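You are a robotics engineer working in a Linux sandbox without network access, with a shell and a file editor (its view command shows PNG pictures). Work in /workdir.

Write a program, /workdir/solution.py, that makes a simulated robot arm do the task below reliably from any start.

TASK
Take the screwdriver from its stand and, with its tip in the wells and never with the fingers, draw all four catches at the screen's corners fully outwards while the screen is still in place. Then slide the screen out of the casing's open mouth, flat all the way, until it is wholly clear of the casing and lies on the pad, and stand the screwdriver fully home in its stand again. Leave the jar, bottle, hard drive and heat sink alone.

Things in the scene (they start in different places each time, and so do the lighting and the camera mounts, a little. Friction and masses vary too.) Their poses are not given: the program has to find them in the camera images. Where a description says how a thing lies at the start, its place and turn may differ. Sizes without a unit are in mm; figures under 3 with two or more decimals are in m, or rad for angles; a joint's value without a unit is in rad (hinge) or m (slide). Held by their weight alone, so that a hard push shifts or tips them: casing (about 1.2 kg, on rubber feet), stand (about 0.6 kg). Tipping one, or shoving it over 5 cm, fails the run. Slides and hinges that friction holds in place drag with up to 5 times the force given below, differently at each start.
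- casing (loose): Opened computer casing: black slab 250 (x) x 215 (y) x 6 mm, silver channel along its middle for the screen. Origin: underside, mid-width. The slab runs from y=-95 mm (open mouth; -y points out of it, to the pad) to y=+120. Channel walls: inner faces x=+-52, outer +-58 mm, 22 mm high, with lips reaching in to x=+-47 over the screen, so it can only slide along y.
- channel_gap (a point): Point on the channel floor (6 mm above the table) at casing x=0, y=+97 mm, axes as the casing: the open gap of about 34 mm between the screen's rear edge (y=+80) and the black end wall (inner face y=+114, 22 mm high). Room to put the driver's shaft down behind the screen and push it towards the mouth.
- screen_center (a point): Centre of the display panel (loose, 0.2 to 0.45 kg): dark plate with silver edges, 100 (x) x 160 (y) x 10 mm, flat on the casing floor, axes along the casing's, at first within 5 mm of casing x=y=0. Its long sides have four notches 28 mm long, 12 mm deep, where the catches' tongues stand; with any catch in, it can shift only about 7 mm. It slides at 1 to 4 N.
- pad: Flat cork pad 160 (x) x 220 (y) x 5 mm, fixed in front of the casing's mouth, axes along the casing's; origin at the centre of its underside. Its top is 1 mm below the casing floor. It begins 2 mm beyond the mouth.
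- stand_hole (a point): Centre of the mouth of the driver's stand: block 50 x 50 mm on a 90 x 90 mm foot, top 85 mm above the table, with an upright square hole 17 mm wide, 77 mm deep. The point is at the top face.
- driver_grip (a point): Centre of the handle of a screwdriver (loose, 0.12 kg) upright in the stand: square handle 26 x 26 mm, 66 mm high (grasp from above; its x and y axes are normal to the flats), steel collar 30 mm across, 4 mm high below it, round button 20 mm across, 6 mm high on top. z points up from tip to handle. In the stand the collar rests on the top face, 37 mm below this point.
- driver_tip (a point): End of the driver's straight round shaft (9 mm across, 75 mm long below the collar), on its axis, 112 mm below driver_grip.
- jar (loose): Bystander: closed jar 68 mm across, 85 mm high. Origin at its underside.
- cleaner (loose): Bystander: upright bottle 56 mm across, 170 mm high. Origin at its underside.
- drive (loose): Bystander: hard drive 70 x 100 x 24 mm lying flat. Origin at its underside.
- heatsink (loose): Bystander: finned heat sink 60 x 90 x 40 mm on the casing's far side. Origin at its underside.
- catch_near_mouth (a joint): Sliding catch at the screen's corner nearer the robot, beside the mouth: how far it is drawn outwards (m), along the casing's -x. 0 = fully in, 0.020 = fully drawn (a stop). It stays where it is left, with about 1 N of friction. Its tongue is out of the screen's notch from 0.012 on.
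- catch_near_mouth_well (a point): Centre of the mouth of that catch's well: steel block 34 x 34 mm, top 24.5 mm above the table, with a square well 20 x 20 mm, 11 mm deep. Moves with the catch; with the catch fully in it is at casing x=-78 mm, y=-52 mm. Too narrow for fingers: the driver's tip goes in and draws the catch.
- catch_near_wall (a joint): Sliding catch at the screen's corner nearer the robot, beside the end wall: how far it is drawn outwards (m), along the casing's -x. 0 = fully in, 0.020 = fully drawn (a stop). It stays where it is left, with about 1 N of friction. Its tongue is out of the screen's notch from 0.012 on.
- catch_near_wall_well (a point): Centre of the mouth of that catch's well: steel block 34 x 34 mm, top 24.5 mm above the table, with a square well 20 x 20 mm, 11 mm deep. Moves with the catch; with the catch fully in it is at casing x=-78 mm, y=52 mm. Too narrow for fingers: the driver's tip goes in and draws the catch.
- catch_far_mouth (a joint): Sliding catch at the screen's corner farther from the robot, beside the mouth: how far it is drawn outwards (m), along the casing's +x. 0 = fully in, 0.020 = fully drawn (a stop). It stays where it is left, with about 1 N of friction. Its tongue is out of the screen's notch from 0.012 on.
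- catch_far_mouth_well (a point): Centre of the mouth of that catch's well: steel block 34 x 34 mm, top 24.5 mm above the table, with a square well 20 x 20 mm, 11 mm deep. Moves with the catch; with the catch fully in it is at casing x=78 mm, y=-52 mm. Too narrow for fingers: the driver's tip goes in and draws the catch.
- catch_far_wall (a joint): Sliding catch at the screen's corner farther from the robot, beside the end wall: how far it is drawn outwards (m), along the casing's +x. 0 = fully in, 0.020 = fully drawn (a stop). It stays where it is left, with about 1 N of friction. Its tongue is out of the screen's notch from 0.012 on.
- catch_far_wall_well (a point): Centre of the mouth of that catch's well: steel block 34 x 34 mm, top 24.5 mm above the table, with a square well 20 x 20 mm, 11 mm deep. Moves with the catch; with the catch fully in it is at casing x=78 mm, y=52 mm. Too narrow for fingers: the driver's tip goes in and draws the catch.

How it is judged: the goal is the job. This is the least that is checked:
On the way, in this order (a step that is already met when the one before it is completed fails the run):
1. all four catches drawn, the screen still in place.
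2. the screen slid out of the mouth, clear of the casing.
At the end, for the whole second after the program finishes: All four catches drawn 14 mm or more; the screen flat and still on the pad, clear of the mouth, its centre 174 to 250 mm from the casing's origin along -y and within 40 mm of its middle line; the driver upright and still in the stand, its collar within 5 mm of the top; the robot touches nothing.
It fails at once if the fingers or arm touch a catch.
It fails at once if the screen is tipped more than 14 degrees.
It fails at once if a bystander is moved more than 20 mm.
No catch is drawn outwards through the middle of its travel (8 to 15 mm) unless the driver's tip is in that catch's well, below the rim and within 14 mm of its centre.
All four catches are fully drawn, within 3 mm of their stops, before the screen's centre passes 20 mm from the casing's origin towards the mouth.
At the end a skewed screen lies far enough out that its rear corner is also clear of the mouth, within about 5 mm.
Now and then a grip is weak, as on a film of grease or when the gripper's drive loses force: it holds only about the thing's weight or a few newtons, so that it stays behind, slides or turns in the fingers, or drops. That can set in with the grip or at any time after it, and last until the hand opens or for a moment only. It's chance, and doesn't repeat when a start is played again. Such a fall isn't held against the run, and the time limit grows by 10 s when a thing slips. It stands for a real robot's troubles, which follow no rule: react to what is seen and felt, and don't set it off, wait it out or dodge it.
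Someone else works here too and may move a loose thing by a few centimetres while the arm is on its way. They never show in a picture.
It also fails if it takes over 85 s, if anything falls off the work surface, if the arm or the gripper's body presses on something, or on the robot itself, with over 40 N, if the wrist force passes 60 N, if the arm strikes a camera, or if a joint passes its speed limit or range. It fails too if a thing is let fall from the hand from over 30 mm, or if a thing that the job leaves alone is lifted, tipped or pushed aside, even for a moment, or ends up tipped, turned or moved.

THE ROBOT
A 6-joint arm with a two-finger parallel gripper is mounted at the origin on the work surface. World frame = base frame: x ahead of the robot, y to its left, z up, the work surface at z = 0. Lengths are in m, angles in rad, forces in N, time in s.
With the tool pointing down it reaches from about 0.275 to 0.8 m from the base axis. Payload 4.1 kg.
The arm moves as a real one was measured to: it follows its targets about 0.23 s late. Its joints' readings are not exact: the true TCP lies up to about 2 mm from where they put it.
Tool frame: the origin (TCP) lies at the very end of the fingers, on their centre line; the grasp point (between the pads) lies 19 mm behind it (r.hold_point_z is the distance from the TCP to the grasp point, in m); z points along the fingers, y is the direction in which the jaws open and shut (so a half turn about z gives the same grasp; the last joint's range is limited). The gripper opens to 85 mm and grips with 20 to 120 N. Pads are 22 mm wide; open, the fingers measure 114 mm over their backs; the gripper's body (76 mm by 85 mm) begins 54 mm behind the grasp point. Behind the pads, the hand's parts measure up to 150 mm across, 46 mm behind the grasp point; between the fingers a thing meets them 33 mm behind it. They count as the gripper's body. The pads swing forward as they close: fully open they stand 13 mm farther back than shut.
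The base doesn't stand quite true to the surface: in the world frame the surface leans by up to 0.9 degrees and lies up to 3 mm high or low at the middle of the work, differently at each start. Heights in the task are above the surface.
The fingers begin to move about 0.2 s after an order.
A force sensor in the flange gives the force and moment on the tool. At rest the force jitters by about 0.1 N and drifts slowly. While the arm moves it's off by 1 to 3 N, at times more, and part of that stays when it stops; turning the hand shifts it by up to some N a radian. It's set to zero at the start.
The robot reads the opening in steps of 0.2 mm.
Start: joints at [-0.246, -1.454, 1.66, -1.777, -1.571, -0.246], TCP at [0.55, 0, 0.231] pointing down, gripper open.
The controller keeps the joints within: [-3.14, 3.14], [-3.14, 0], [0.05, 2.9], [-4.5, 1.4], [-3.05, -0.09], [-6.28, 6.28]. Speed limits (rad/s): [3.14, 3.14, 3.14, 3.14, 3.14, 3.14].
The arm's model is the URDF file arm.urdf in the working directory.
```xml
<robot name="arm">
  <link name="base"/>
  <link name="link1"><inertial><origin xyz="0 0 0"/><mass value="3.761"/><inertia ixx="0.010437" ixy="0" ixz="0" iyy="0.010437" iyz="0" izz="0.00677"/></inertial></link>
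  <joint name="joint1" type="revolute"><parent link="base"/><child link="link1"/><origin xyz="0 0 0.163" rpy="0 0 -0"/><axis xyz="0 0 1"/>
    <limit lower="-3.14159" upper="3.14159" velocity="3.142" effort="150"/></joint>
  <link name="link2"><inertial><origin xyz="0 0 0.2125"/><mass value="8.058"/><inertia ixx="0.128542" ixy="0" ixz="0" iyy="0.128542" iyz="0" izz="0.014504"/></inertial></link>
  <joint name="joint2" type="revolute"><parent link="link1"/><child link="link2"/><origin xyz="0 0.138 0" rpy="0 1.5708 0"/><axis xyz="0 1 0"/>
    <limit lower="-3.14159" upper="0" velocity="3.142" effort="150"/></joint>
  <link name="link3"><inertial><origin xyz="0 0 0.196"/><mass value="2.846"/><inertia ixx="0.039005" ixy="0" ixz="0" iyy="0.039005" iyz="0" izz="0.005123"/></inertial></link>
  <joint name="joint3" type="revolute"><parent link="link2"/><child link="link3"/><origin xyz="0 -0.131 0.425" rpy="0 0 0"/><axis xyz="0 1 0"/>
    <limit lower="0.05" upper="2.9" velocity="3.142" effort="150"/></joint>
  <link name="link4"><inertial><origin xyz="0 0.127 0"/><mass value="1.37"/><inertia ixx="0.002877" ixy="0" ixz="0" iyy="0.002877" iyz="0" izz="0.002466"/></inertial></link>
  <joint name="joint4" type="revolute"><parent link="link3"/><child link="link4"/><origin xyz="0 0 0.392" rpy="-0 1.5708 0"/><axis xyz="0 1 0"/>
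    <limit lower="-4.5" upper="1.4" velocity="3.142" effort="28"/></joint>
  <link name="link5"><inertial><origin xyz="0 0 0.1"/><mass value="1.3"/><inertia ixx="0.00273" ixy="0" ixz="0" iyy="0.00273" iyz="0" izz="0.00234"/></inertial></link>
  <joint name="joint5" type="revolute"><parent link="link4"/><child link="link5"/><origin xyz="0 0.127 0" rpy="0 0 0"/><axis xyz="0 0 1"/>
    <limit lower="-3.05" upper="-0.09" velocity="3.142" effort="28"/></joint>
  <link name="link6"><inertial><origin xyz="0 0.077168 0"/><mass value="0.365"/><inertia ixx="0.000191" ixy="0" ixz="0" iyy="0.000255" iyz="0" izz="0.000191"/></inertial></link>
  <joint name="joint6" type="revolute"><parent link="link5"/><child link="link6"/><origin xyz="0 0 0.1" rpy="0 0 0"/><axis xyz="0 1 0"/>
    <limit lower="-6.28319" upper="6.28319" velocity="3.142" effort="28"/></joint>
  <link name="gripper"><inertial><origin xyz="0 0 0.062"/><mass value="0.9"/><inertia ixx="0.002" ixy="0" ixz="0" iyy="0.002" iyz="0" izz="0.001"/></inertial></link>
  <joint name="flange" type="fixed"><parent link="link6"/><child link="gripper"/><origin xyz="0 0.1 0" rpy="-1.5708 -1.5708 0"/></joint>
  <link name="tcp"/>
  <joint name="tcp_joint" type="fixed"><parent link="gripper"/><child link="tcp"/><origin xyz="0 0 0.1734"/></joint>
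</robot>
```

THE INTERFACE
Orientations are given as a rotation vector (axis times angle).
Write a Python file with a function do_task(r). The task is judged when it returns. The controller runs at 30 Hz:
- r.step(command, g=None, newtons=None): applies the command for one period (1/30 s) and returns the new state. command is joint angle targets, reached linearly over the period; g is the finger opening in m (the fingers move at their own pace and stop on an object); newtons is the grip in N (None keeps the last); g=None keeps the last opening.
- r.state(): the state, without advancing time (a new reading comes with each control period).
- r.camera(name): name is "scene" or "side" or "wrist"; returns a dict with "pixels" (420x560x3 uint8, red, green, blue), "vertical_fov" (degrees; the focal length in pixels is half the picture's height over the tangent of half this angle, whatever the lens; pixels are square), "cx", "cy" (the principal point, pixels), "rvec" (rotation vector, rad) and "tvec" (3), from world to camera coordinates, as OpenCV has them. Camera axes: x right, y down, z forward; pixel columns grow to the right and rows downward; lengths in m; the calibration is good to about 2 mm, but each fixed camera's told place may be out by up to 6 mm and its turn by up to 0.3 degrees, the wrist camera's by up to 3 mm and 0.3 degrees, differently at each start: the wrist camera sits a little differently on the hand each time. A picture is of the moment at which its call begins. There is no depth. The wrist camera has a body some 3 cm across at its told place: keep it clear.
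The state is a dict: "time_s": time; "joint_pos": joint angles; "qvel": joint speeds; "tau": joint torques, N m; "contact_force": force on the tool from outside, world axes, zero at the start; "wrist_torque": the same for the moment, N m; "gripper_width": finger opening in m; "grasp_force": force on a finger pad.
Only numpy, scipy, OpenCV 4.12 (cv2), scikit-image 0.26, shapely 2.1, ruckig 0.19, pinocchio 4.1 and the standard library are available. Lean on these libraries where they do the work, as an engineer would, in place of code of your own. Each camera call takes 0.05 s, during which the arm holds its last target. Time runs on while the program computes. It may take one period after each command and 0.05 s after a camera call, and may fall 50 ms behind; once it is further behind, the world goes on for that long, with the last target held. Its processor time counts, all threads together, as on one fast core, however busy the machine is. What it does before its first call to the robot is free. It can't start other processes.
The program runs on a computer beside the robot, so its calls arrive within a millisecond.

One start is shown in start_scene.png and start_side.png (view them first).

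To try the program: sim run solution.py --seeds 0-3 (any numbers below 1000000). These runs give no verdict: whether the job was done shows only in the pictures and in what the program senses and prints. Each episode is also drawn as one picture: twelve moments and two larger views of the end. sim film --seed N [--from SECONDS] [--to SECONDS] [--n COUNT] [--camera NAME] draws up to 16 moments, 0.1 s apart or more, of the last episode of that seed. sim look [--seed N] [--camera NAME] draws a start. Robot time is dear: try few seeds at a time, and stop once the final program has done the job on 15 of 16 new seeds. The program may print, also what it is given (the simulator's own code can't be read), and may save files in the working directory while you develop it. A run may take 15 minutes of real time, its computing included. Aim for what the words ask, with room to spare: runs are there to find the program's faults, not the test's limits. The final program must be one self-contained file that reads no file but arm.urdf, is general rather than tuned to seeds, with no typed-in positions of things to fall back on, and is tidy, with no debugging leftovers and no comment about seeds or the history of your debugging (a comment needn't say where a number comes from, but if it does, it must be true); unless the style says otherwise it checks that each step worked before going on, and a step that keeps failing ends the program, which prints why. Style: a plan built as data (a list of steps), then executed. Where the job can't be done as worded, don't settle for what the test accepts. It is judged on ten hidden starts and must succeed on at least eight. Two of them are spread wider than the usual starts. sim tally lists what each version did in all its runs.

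View /workdir/start_scene.png

View /workdir/start_side.png

```bash
cd /workdir; ls -la; sim --help; nproc; python -V
```

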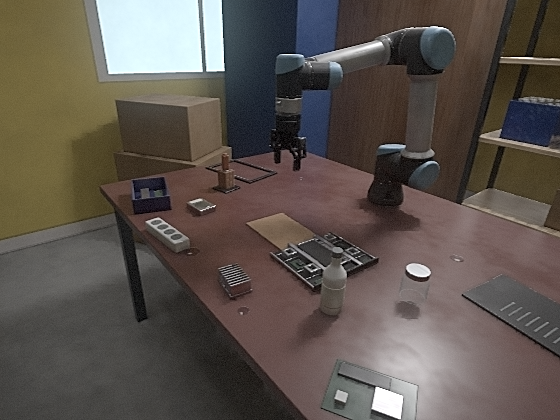

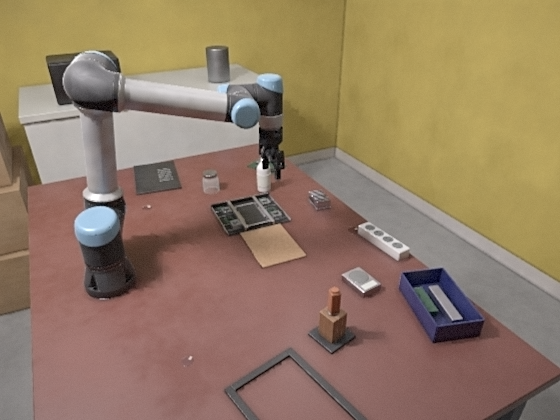

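```text
total 664
drwxr-xr-x  3 agent agent   4096 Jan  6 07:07 .
drwxr-xr-x 23 root  root    4096 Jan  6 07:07 ..
-rw-r--r--  1 agent agent   2853 Jan  1  1970 arm.urdf
drwxr-xr-x  2 agent agent   4096 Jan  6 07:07 pics
-rw-r--r--  1 agent agent 350235 Jan  1  1970 start_scene.png
-rw-r--r--  1 agent agent 310694 Jan  1  1970 start_side.png
usage: sim [-h] {run,look,film,tally} ...

positional arguments:
  {run,look,film,tally}

options:
  -h, --help            show this help message and exit
4
Python 3.13.15
```

```bash
cd /workdir; sim run --help; sim look --help; sim film --help; ls pics; for s in 0 1 2 3; do for c in scene side wrist; do sim look --seed $s --camera $c; done; done; ls pics
```

```text
usage: sim run [-h] [--seeds SEEDS] [--film] program

positional arguments:
  program

options:
  -h, --help     show this help message and exit
  --seeds SEEDS
  --film
usage: sim look [-h] [--seed SEED] [--camera CAMERA]

options:
  -h, --help       show this help message and exit
  --seed SEED
  --camera CAMERA
usage: sim film [-h] [--seed SEED] [--from START] [--to STOP] [--n N]
                [--camera CAMERA]

options:
  -h, --help       show this help message and exit
  --seed SEED
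  --from START
  --to STOP
  --n N
  --camera CAMERA
picture: /workdir/pics/look_1.png
picture: /workdir/pics/look_2.png
picture: /workdir/pics/look_3.png
picture: /workdir/pics/look_4.png
picture: /workdir/pics/look_5.png
picture: /workdir/pics/look_6.png
picture: /workdir/pics/look_7.png
picture: /workdir/pics/look_8.png
picture: /workdir/pics/look_9.png
picture: /workdir/pics/look_10.png
picture: /workdir/pics/look_11.png
picture: /workdir/pics/look_12.png
look_1.png
look_10.png
look_11.png
look_12.png
look_2.png
look_3.png
look_4.png
look_5.png
look_6.png
look_7.png
look_8.png
look_9.png
```

```bash
cd /workdir; python -c "
import cv2,numpy as np
I=[cv2.imread(f'pics/look_{i}.png') for i in range(1,13)]
print(I[0].shape)
cv2.imwrite('m.png',np.vstack([np.hstack(I[i*3:i*3+3]) for i in range(4)]))"
```

View /workdir/m.png

```text
(420, 560, 3)
```

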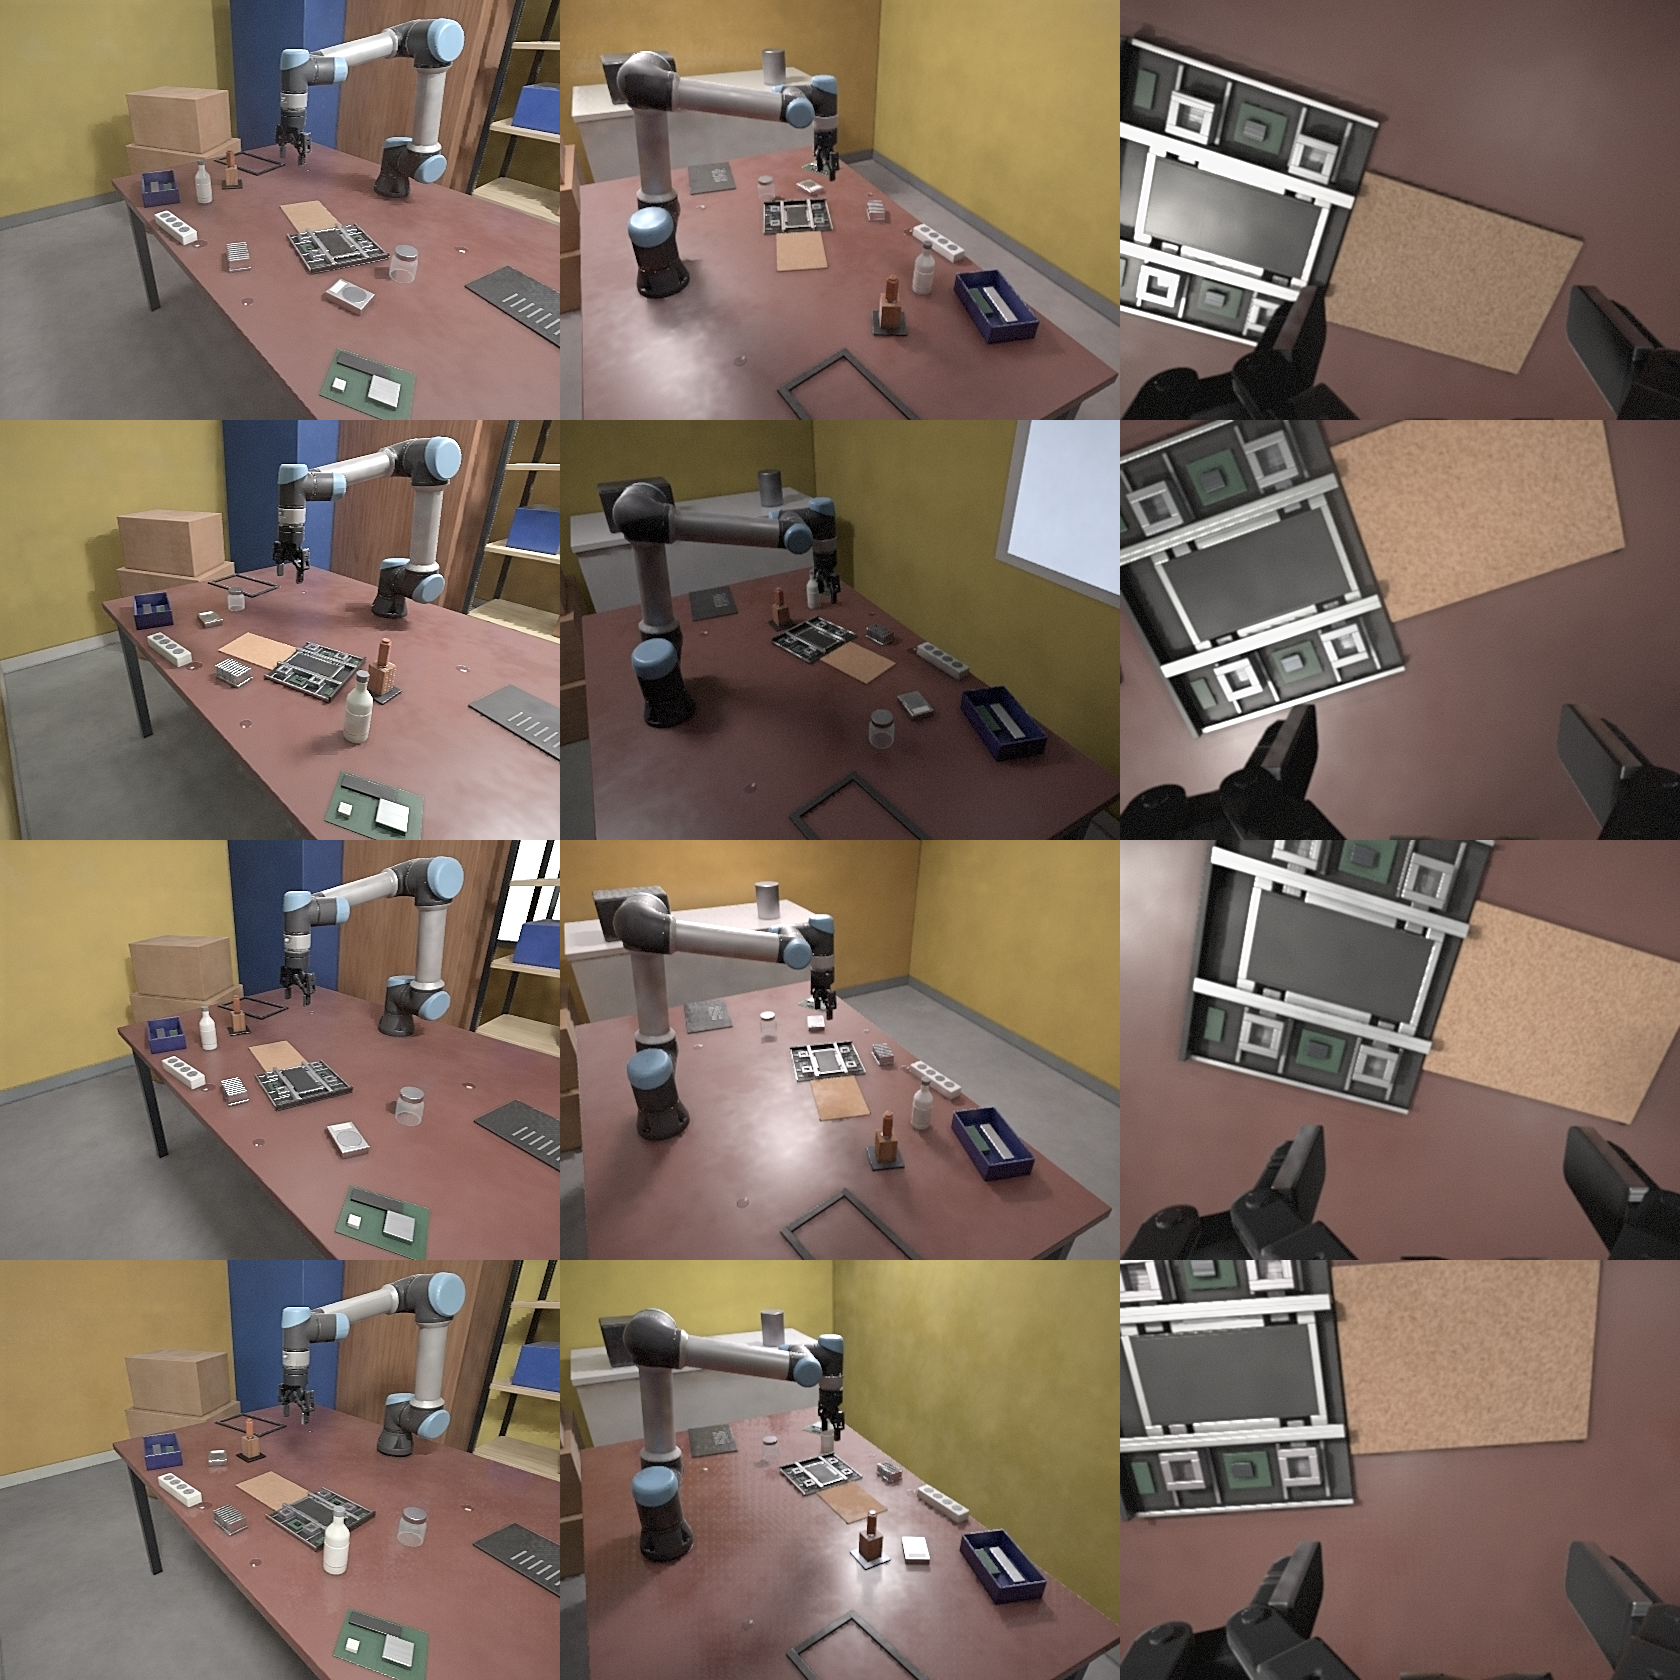

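```bash
cd /workdir; mkdir -p data; cat > probe0.py <<'E'
import pickle,numpy as np,os,time
def do_task(r):
    d={c:r.camera(c) for c in ('scene','side','wrist')}
    d['state']=r.state()
    print(r.hold_point_z, [a for a in dir(r) if not a.startswith('_')])
    for c in ('scene','side','wrist'): print(c,{k:v for k,v in d[c].items() if k!='pixels'})
    print(d['state'])
    n=len([f for f in os.listdir('data') if f.startswith('start')])
    pickle.dump(d,open(f'data/start{n}.pkl','wb'))
E
time sim run probe0.py --seeds 0-1; ls data; sim tally
```

```bash
cd /workdir; for s in $(seq 4 19); do sim look --seed $s --camera scene; done | awk '{print $2}' > l.txt; python -c "
import cv2,numpy as np
I=[cv2.imread(f.strip())[110:400,80:520] for f in open('l.txt')]
cv2.imwrite('m.png',np.vstack([np.hstack(I[i*4:i*4+4]) for i in range(4)]))"
```

View /workdir/m.png

```text
seed 0: ran (1.45 s)
  peaks (forces smoothed over 0.04 s; joint_speed as a share of its limit): {'wrist_N': 0.02, 'joint_speed': 0.0}
  printed:
    0.0187 ['MotionError', 'camera', 'hold_point_z', 'state', 'step']
    scene {'vertical_fov': 61.505059212307984, 'cx': 282.10798564942456, 'cy': 210.59306069996654, 'rvec': array([ 0.76565594,  2.30175467, -1.39114005]), 'tvec': array([ 0.45967982, -0.07868126,  1.50869621])}
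    side {'vertical_fov': 51.55052073573528, 'cx': 280.22413371624543, 'cy': 211.99016601962762, 'rvec': array([ 2.03759586, -0.49823839,  0.29578374]), 'tvec': array([-0.53619419,  0.21552458,  1.32721903])}
    wrist {'vertical_fov': 53.85780953097044, 'cx': 281.6012248324738, 'cy': 206.47383421203043, 'rvec': array([-2.05853531,  2.05912353,  0.31427719]), 'tvec': array([0.0156104 , 0.48624555, 0.54231463])}
    {'time_s': 0.15, 'joint_pos': array([-0.246096, -1.4535  ,  1.659996, -1.777296, -1.570812, -0.246096]), 'qvel': array([-0.00150579, -0.00071786, -0.001079  ,  0.00059569, -0.00049665,
           -0.00023717]), 'tau': array([-2.63748791e-01, -2.78508544e+01, -2.27290272e+01, -2.52001840e+00,
           -3.05050004e-03,  1.62830322e-02]), 'contact_force': array([-0.01607564,  0.11608101, -0.07969996]), 'wrist_torque': array([-0.00040315,  0.00717213, -0.00884842]), 'grasp_force': 0.0, 'gripper_width': 0.085434}
seed 1: ran (1.45 s)
  peaks (forces smoothed over 0.04 s; joint_speed as a share of its limit): {'wrist_N': 0.02, 'joint_speed': 0.0}
  printed:
    0.0187 ['MotionError', 'camera', 'hold_point_z', 'state', 'step']
    scene {'vertical_fov': 61.505059212307984, 'cx': 282.10798564942456, 'cy': 210.59306069996654, 'rvec': array([ 0.77490573,  2.26050272, -1.41300559]), 'tvec': array([ 0.44932265, -0.08306565,  1.48880481])}
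    side {'vertical_fov': 51.55052073573528, 'cx': 280.22413371624543, 'cy': 211.99016601962762, 'rvec': array([ 2.04830621, -0.54465008,  0.2626467 ]), 'tvec': array([-0.52089627,  0.24304359,  1.32818888])}
    wrist {'vertical_fov': 53.85780953097044, 'cx': 281.6012248324738, 'cy': 206.47383421203043, 'rvec': array([-2.0585355 ,  2.0591235 ,  0.31427695]), 'tvec': array([0.01561344, 0.48624562, 0.54231597])}
    {'time_s': 0.15, 'joint_pos': array([-0.246108, -1.453512,  1.659996, -1.777296, -1.5708  , -0.246096]), 'qvel': array([-7.45132111e-04,  1.50945136e-04,  4.85266413e-04, -2.58889554e-03,
           -4.09095452e-04,  6.24086693e-05]), 'tau': array([-7.12086315e-02, -2.74485718e+01, -2.27589718e+01, -2.52916988e+00,
            1.02948460e-02, -1.65369304e-02]), 'contact_force': array([ 0.09721452, -0.00234453,  0.04025159]), 'wrist_torque': array([-0.00114039, -0.00551037,  0.01203893]), 'grasp_force': 0.0, 'gripper_width': 0.085434}
2 run
start0.pkl
start1.pkl
version 1, probe0.py: 2 runs, on seeds 0-1; peak wrist force 0 N, highest fall 0 mm, largest shift of a thing to be left alone 0 mm
The program as it stands hasn't run.

real	0m2.696s
user	0m0.031s
sys	0m0.004s
```

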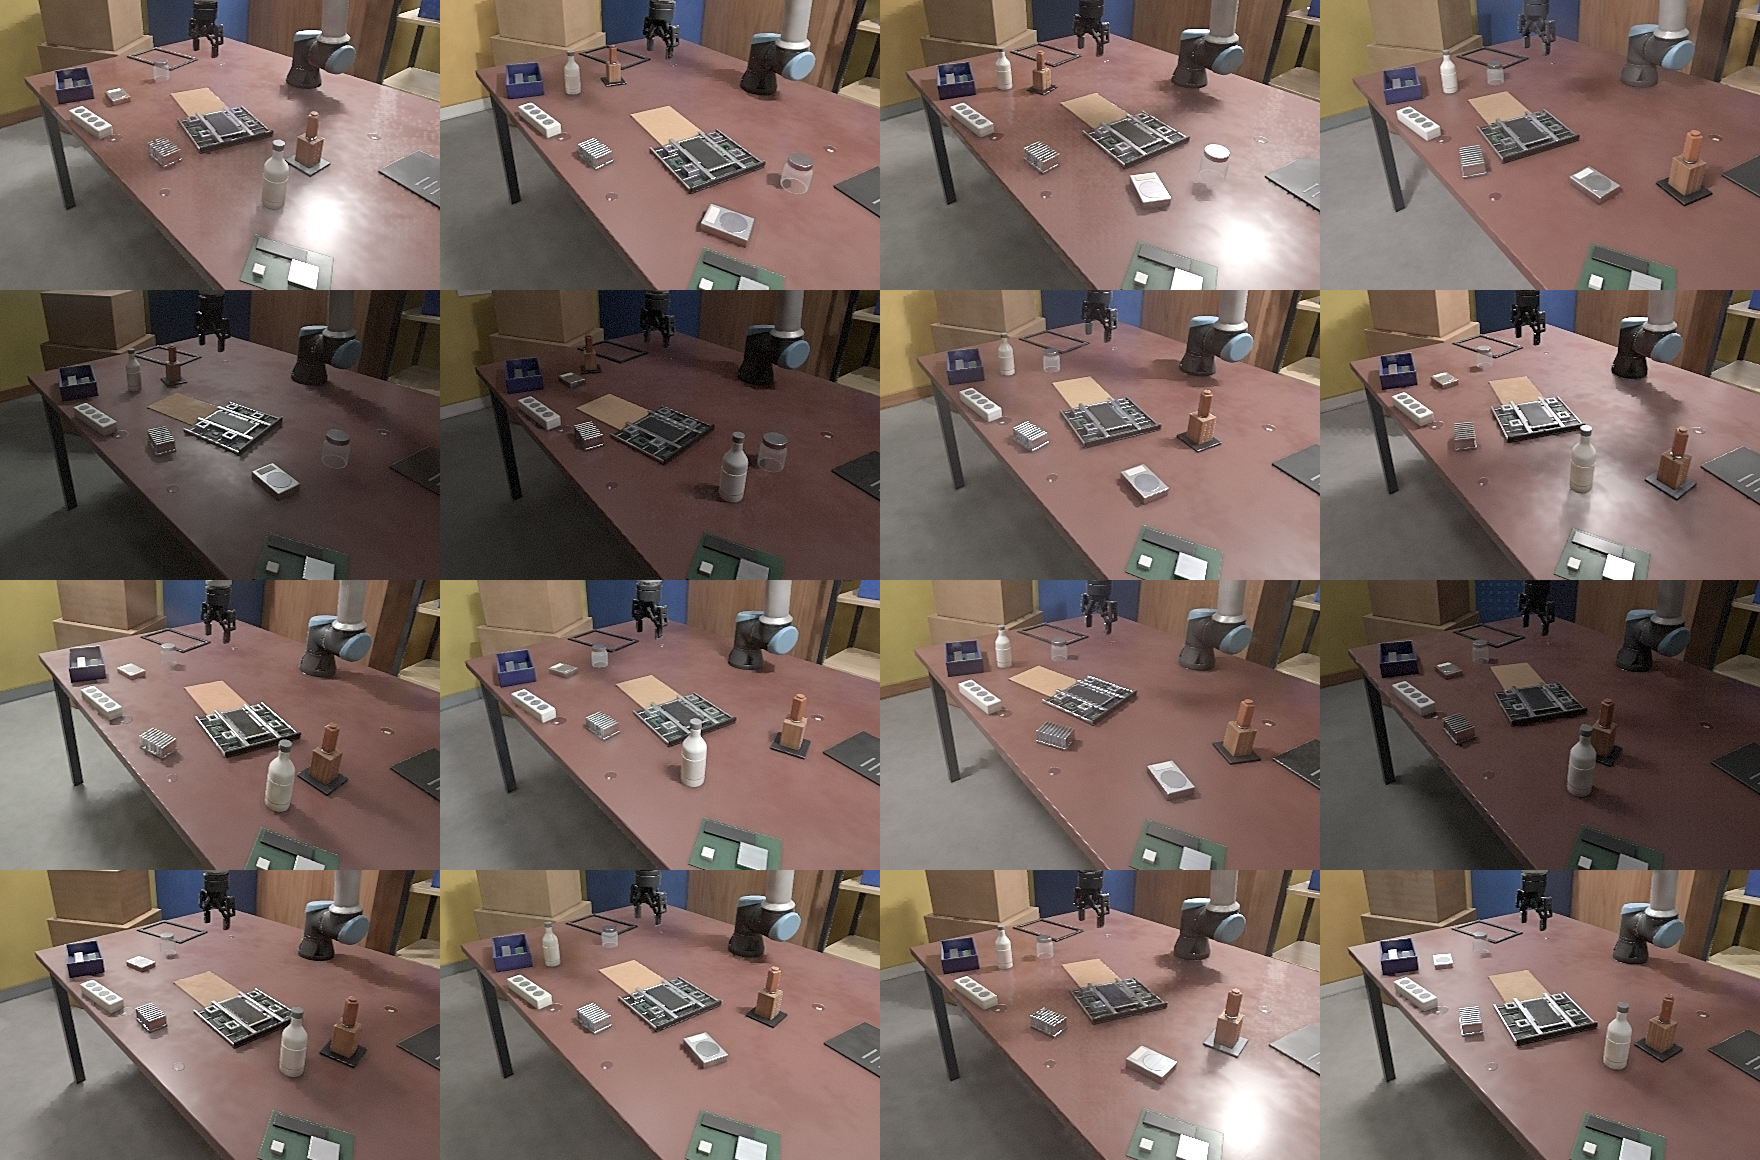

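```bash
cd /workdir; cat > t0.py <<'E'
import pickle,numpy as np,cv2,pinocchio as pin
np.set_printoptions(precision=4,suppress=True)
m=pin.buildModelFromUrdf('arm.urdf');D=m.createData();f=m.getFrameId('tcp')
for n in (0,1):
    d=pickle.load(open(f'data/start{n}.pkl','rb'))
    pin.framesForwardKinematics(m,D,d['state']['joint_pos']);T=D.oMf[f].homogeneous;print(T)
    for c in ('scene','side','wrist'):
        C=np.eye(4);C[:3,:3]=cv2.Rodrigues(d[c]['rvec'])[0];C[:3,3]=d[c]['tvec'];W=np.linalg.inv(C);print(c,W[:3,3])
    print(np.linalg.inv(T)@W)
    def hit(c,u,v,z):
        k=d[c];R=cv2.Rodrigues(k['rvec'])[0];o=-R.T@k['tvec'];F=210/np.tan(np.radians(k['vertical_fov']/2))
        r=R.T@[(u-k['cx'])/F,(v-k['cy'])/F,1];return o+r*(z-o[2])/r[2]
    if n==0: print(hit('side',331,277,.155),hit('scene',230,151,.155),hit('side',237,215,.02),hit('side',363,290,0))
    else: print(hit('side',219,169,.155),hit('scene',386,219,.155),hit('side',255,217,.02),hit('scene',357,320,0))
E
python t0.py
```

```text
[[ 1.      0.     -0.      0.55  ]
 [ 0.     -1.     -0.      0.    ]
 [-0.      0.     -1.      0.2313]
 [ 0.      0.      0.      1.    ]]
scene [1.206  0.8103 0.6186]
side [-0.0139 -1.178   0.8412]
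wrist [0.6257 0.0152 0.3729]
[[-0.0004 -0.9546 -0.2978  0.0757]
 [ 1.     -0.0002 -0.0006 -0.0152]
 [ 0.0005 -0.2978  0.9546 -0.1416]
 [ 0.      0.      0.      1.    ]]
[ 0.511  -0.4573  0.155 ] [ 0.5082 -0.4563  0.155 ] [0.5069 0.1666 0.02  ] [ 0.68   -0.3911  0.    ]
[[ 1.     -0.      0.      0.55  ]
 [-0.     -1.     -0.      0.    ]
 [ 0.      0.     -1.      0.2313]
 [ 0.      0.      0.      1.    ]]
scene [1.2157 0.7945 0.5624]
side [-0.0038 -1.1559  0.8709]
wrist [0.6257 0.0152 0.3729]
[[-0.0004 -0.9546 -0.2978  0.0757]
 [ 1.     -0.0002 -0.0006 -0.0152]
 [ 0.0005 -0.2978  0.9546 -0.1416]
 [ 0.      0.      0.      1.    ]]
[0.5044 0.3227 0.155 ] [0.4997 0.3319 0.155 ] [0.5566 0.1282 0.02  ] [0.6983 0.428  0.    ]
```

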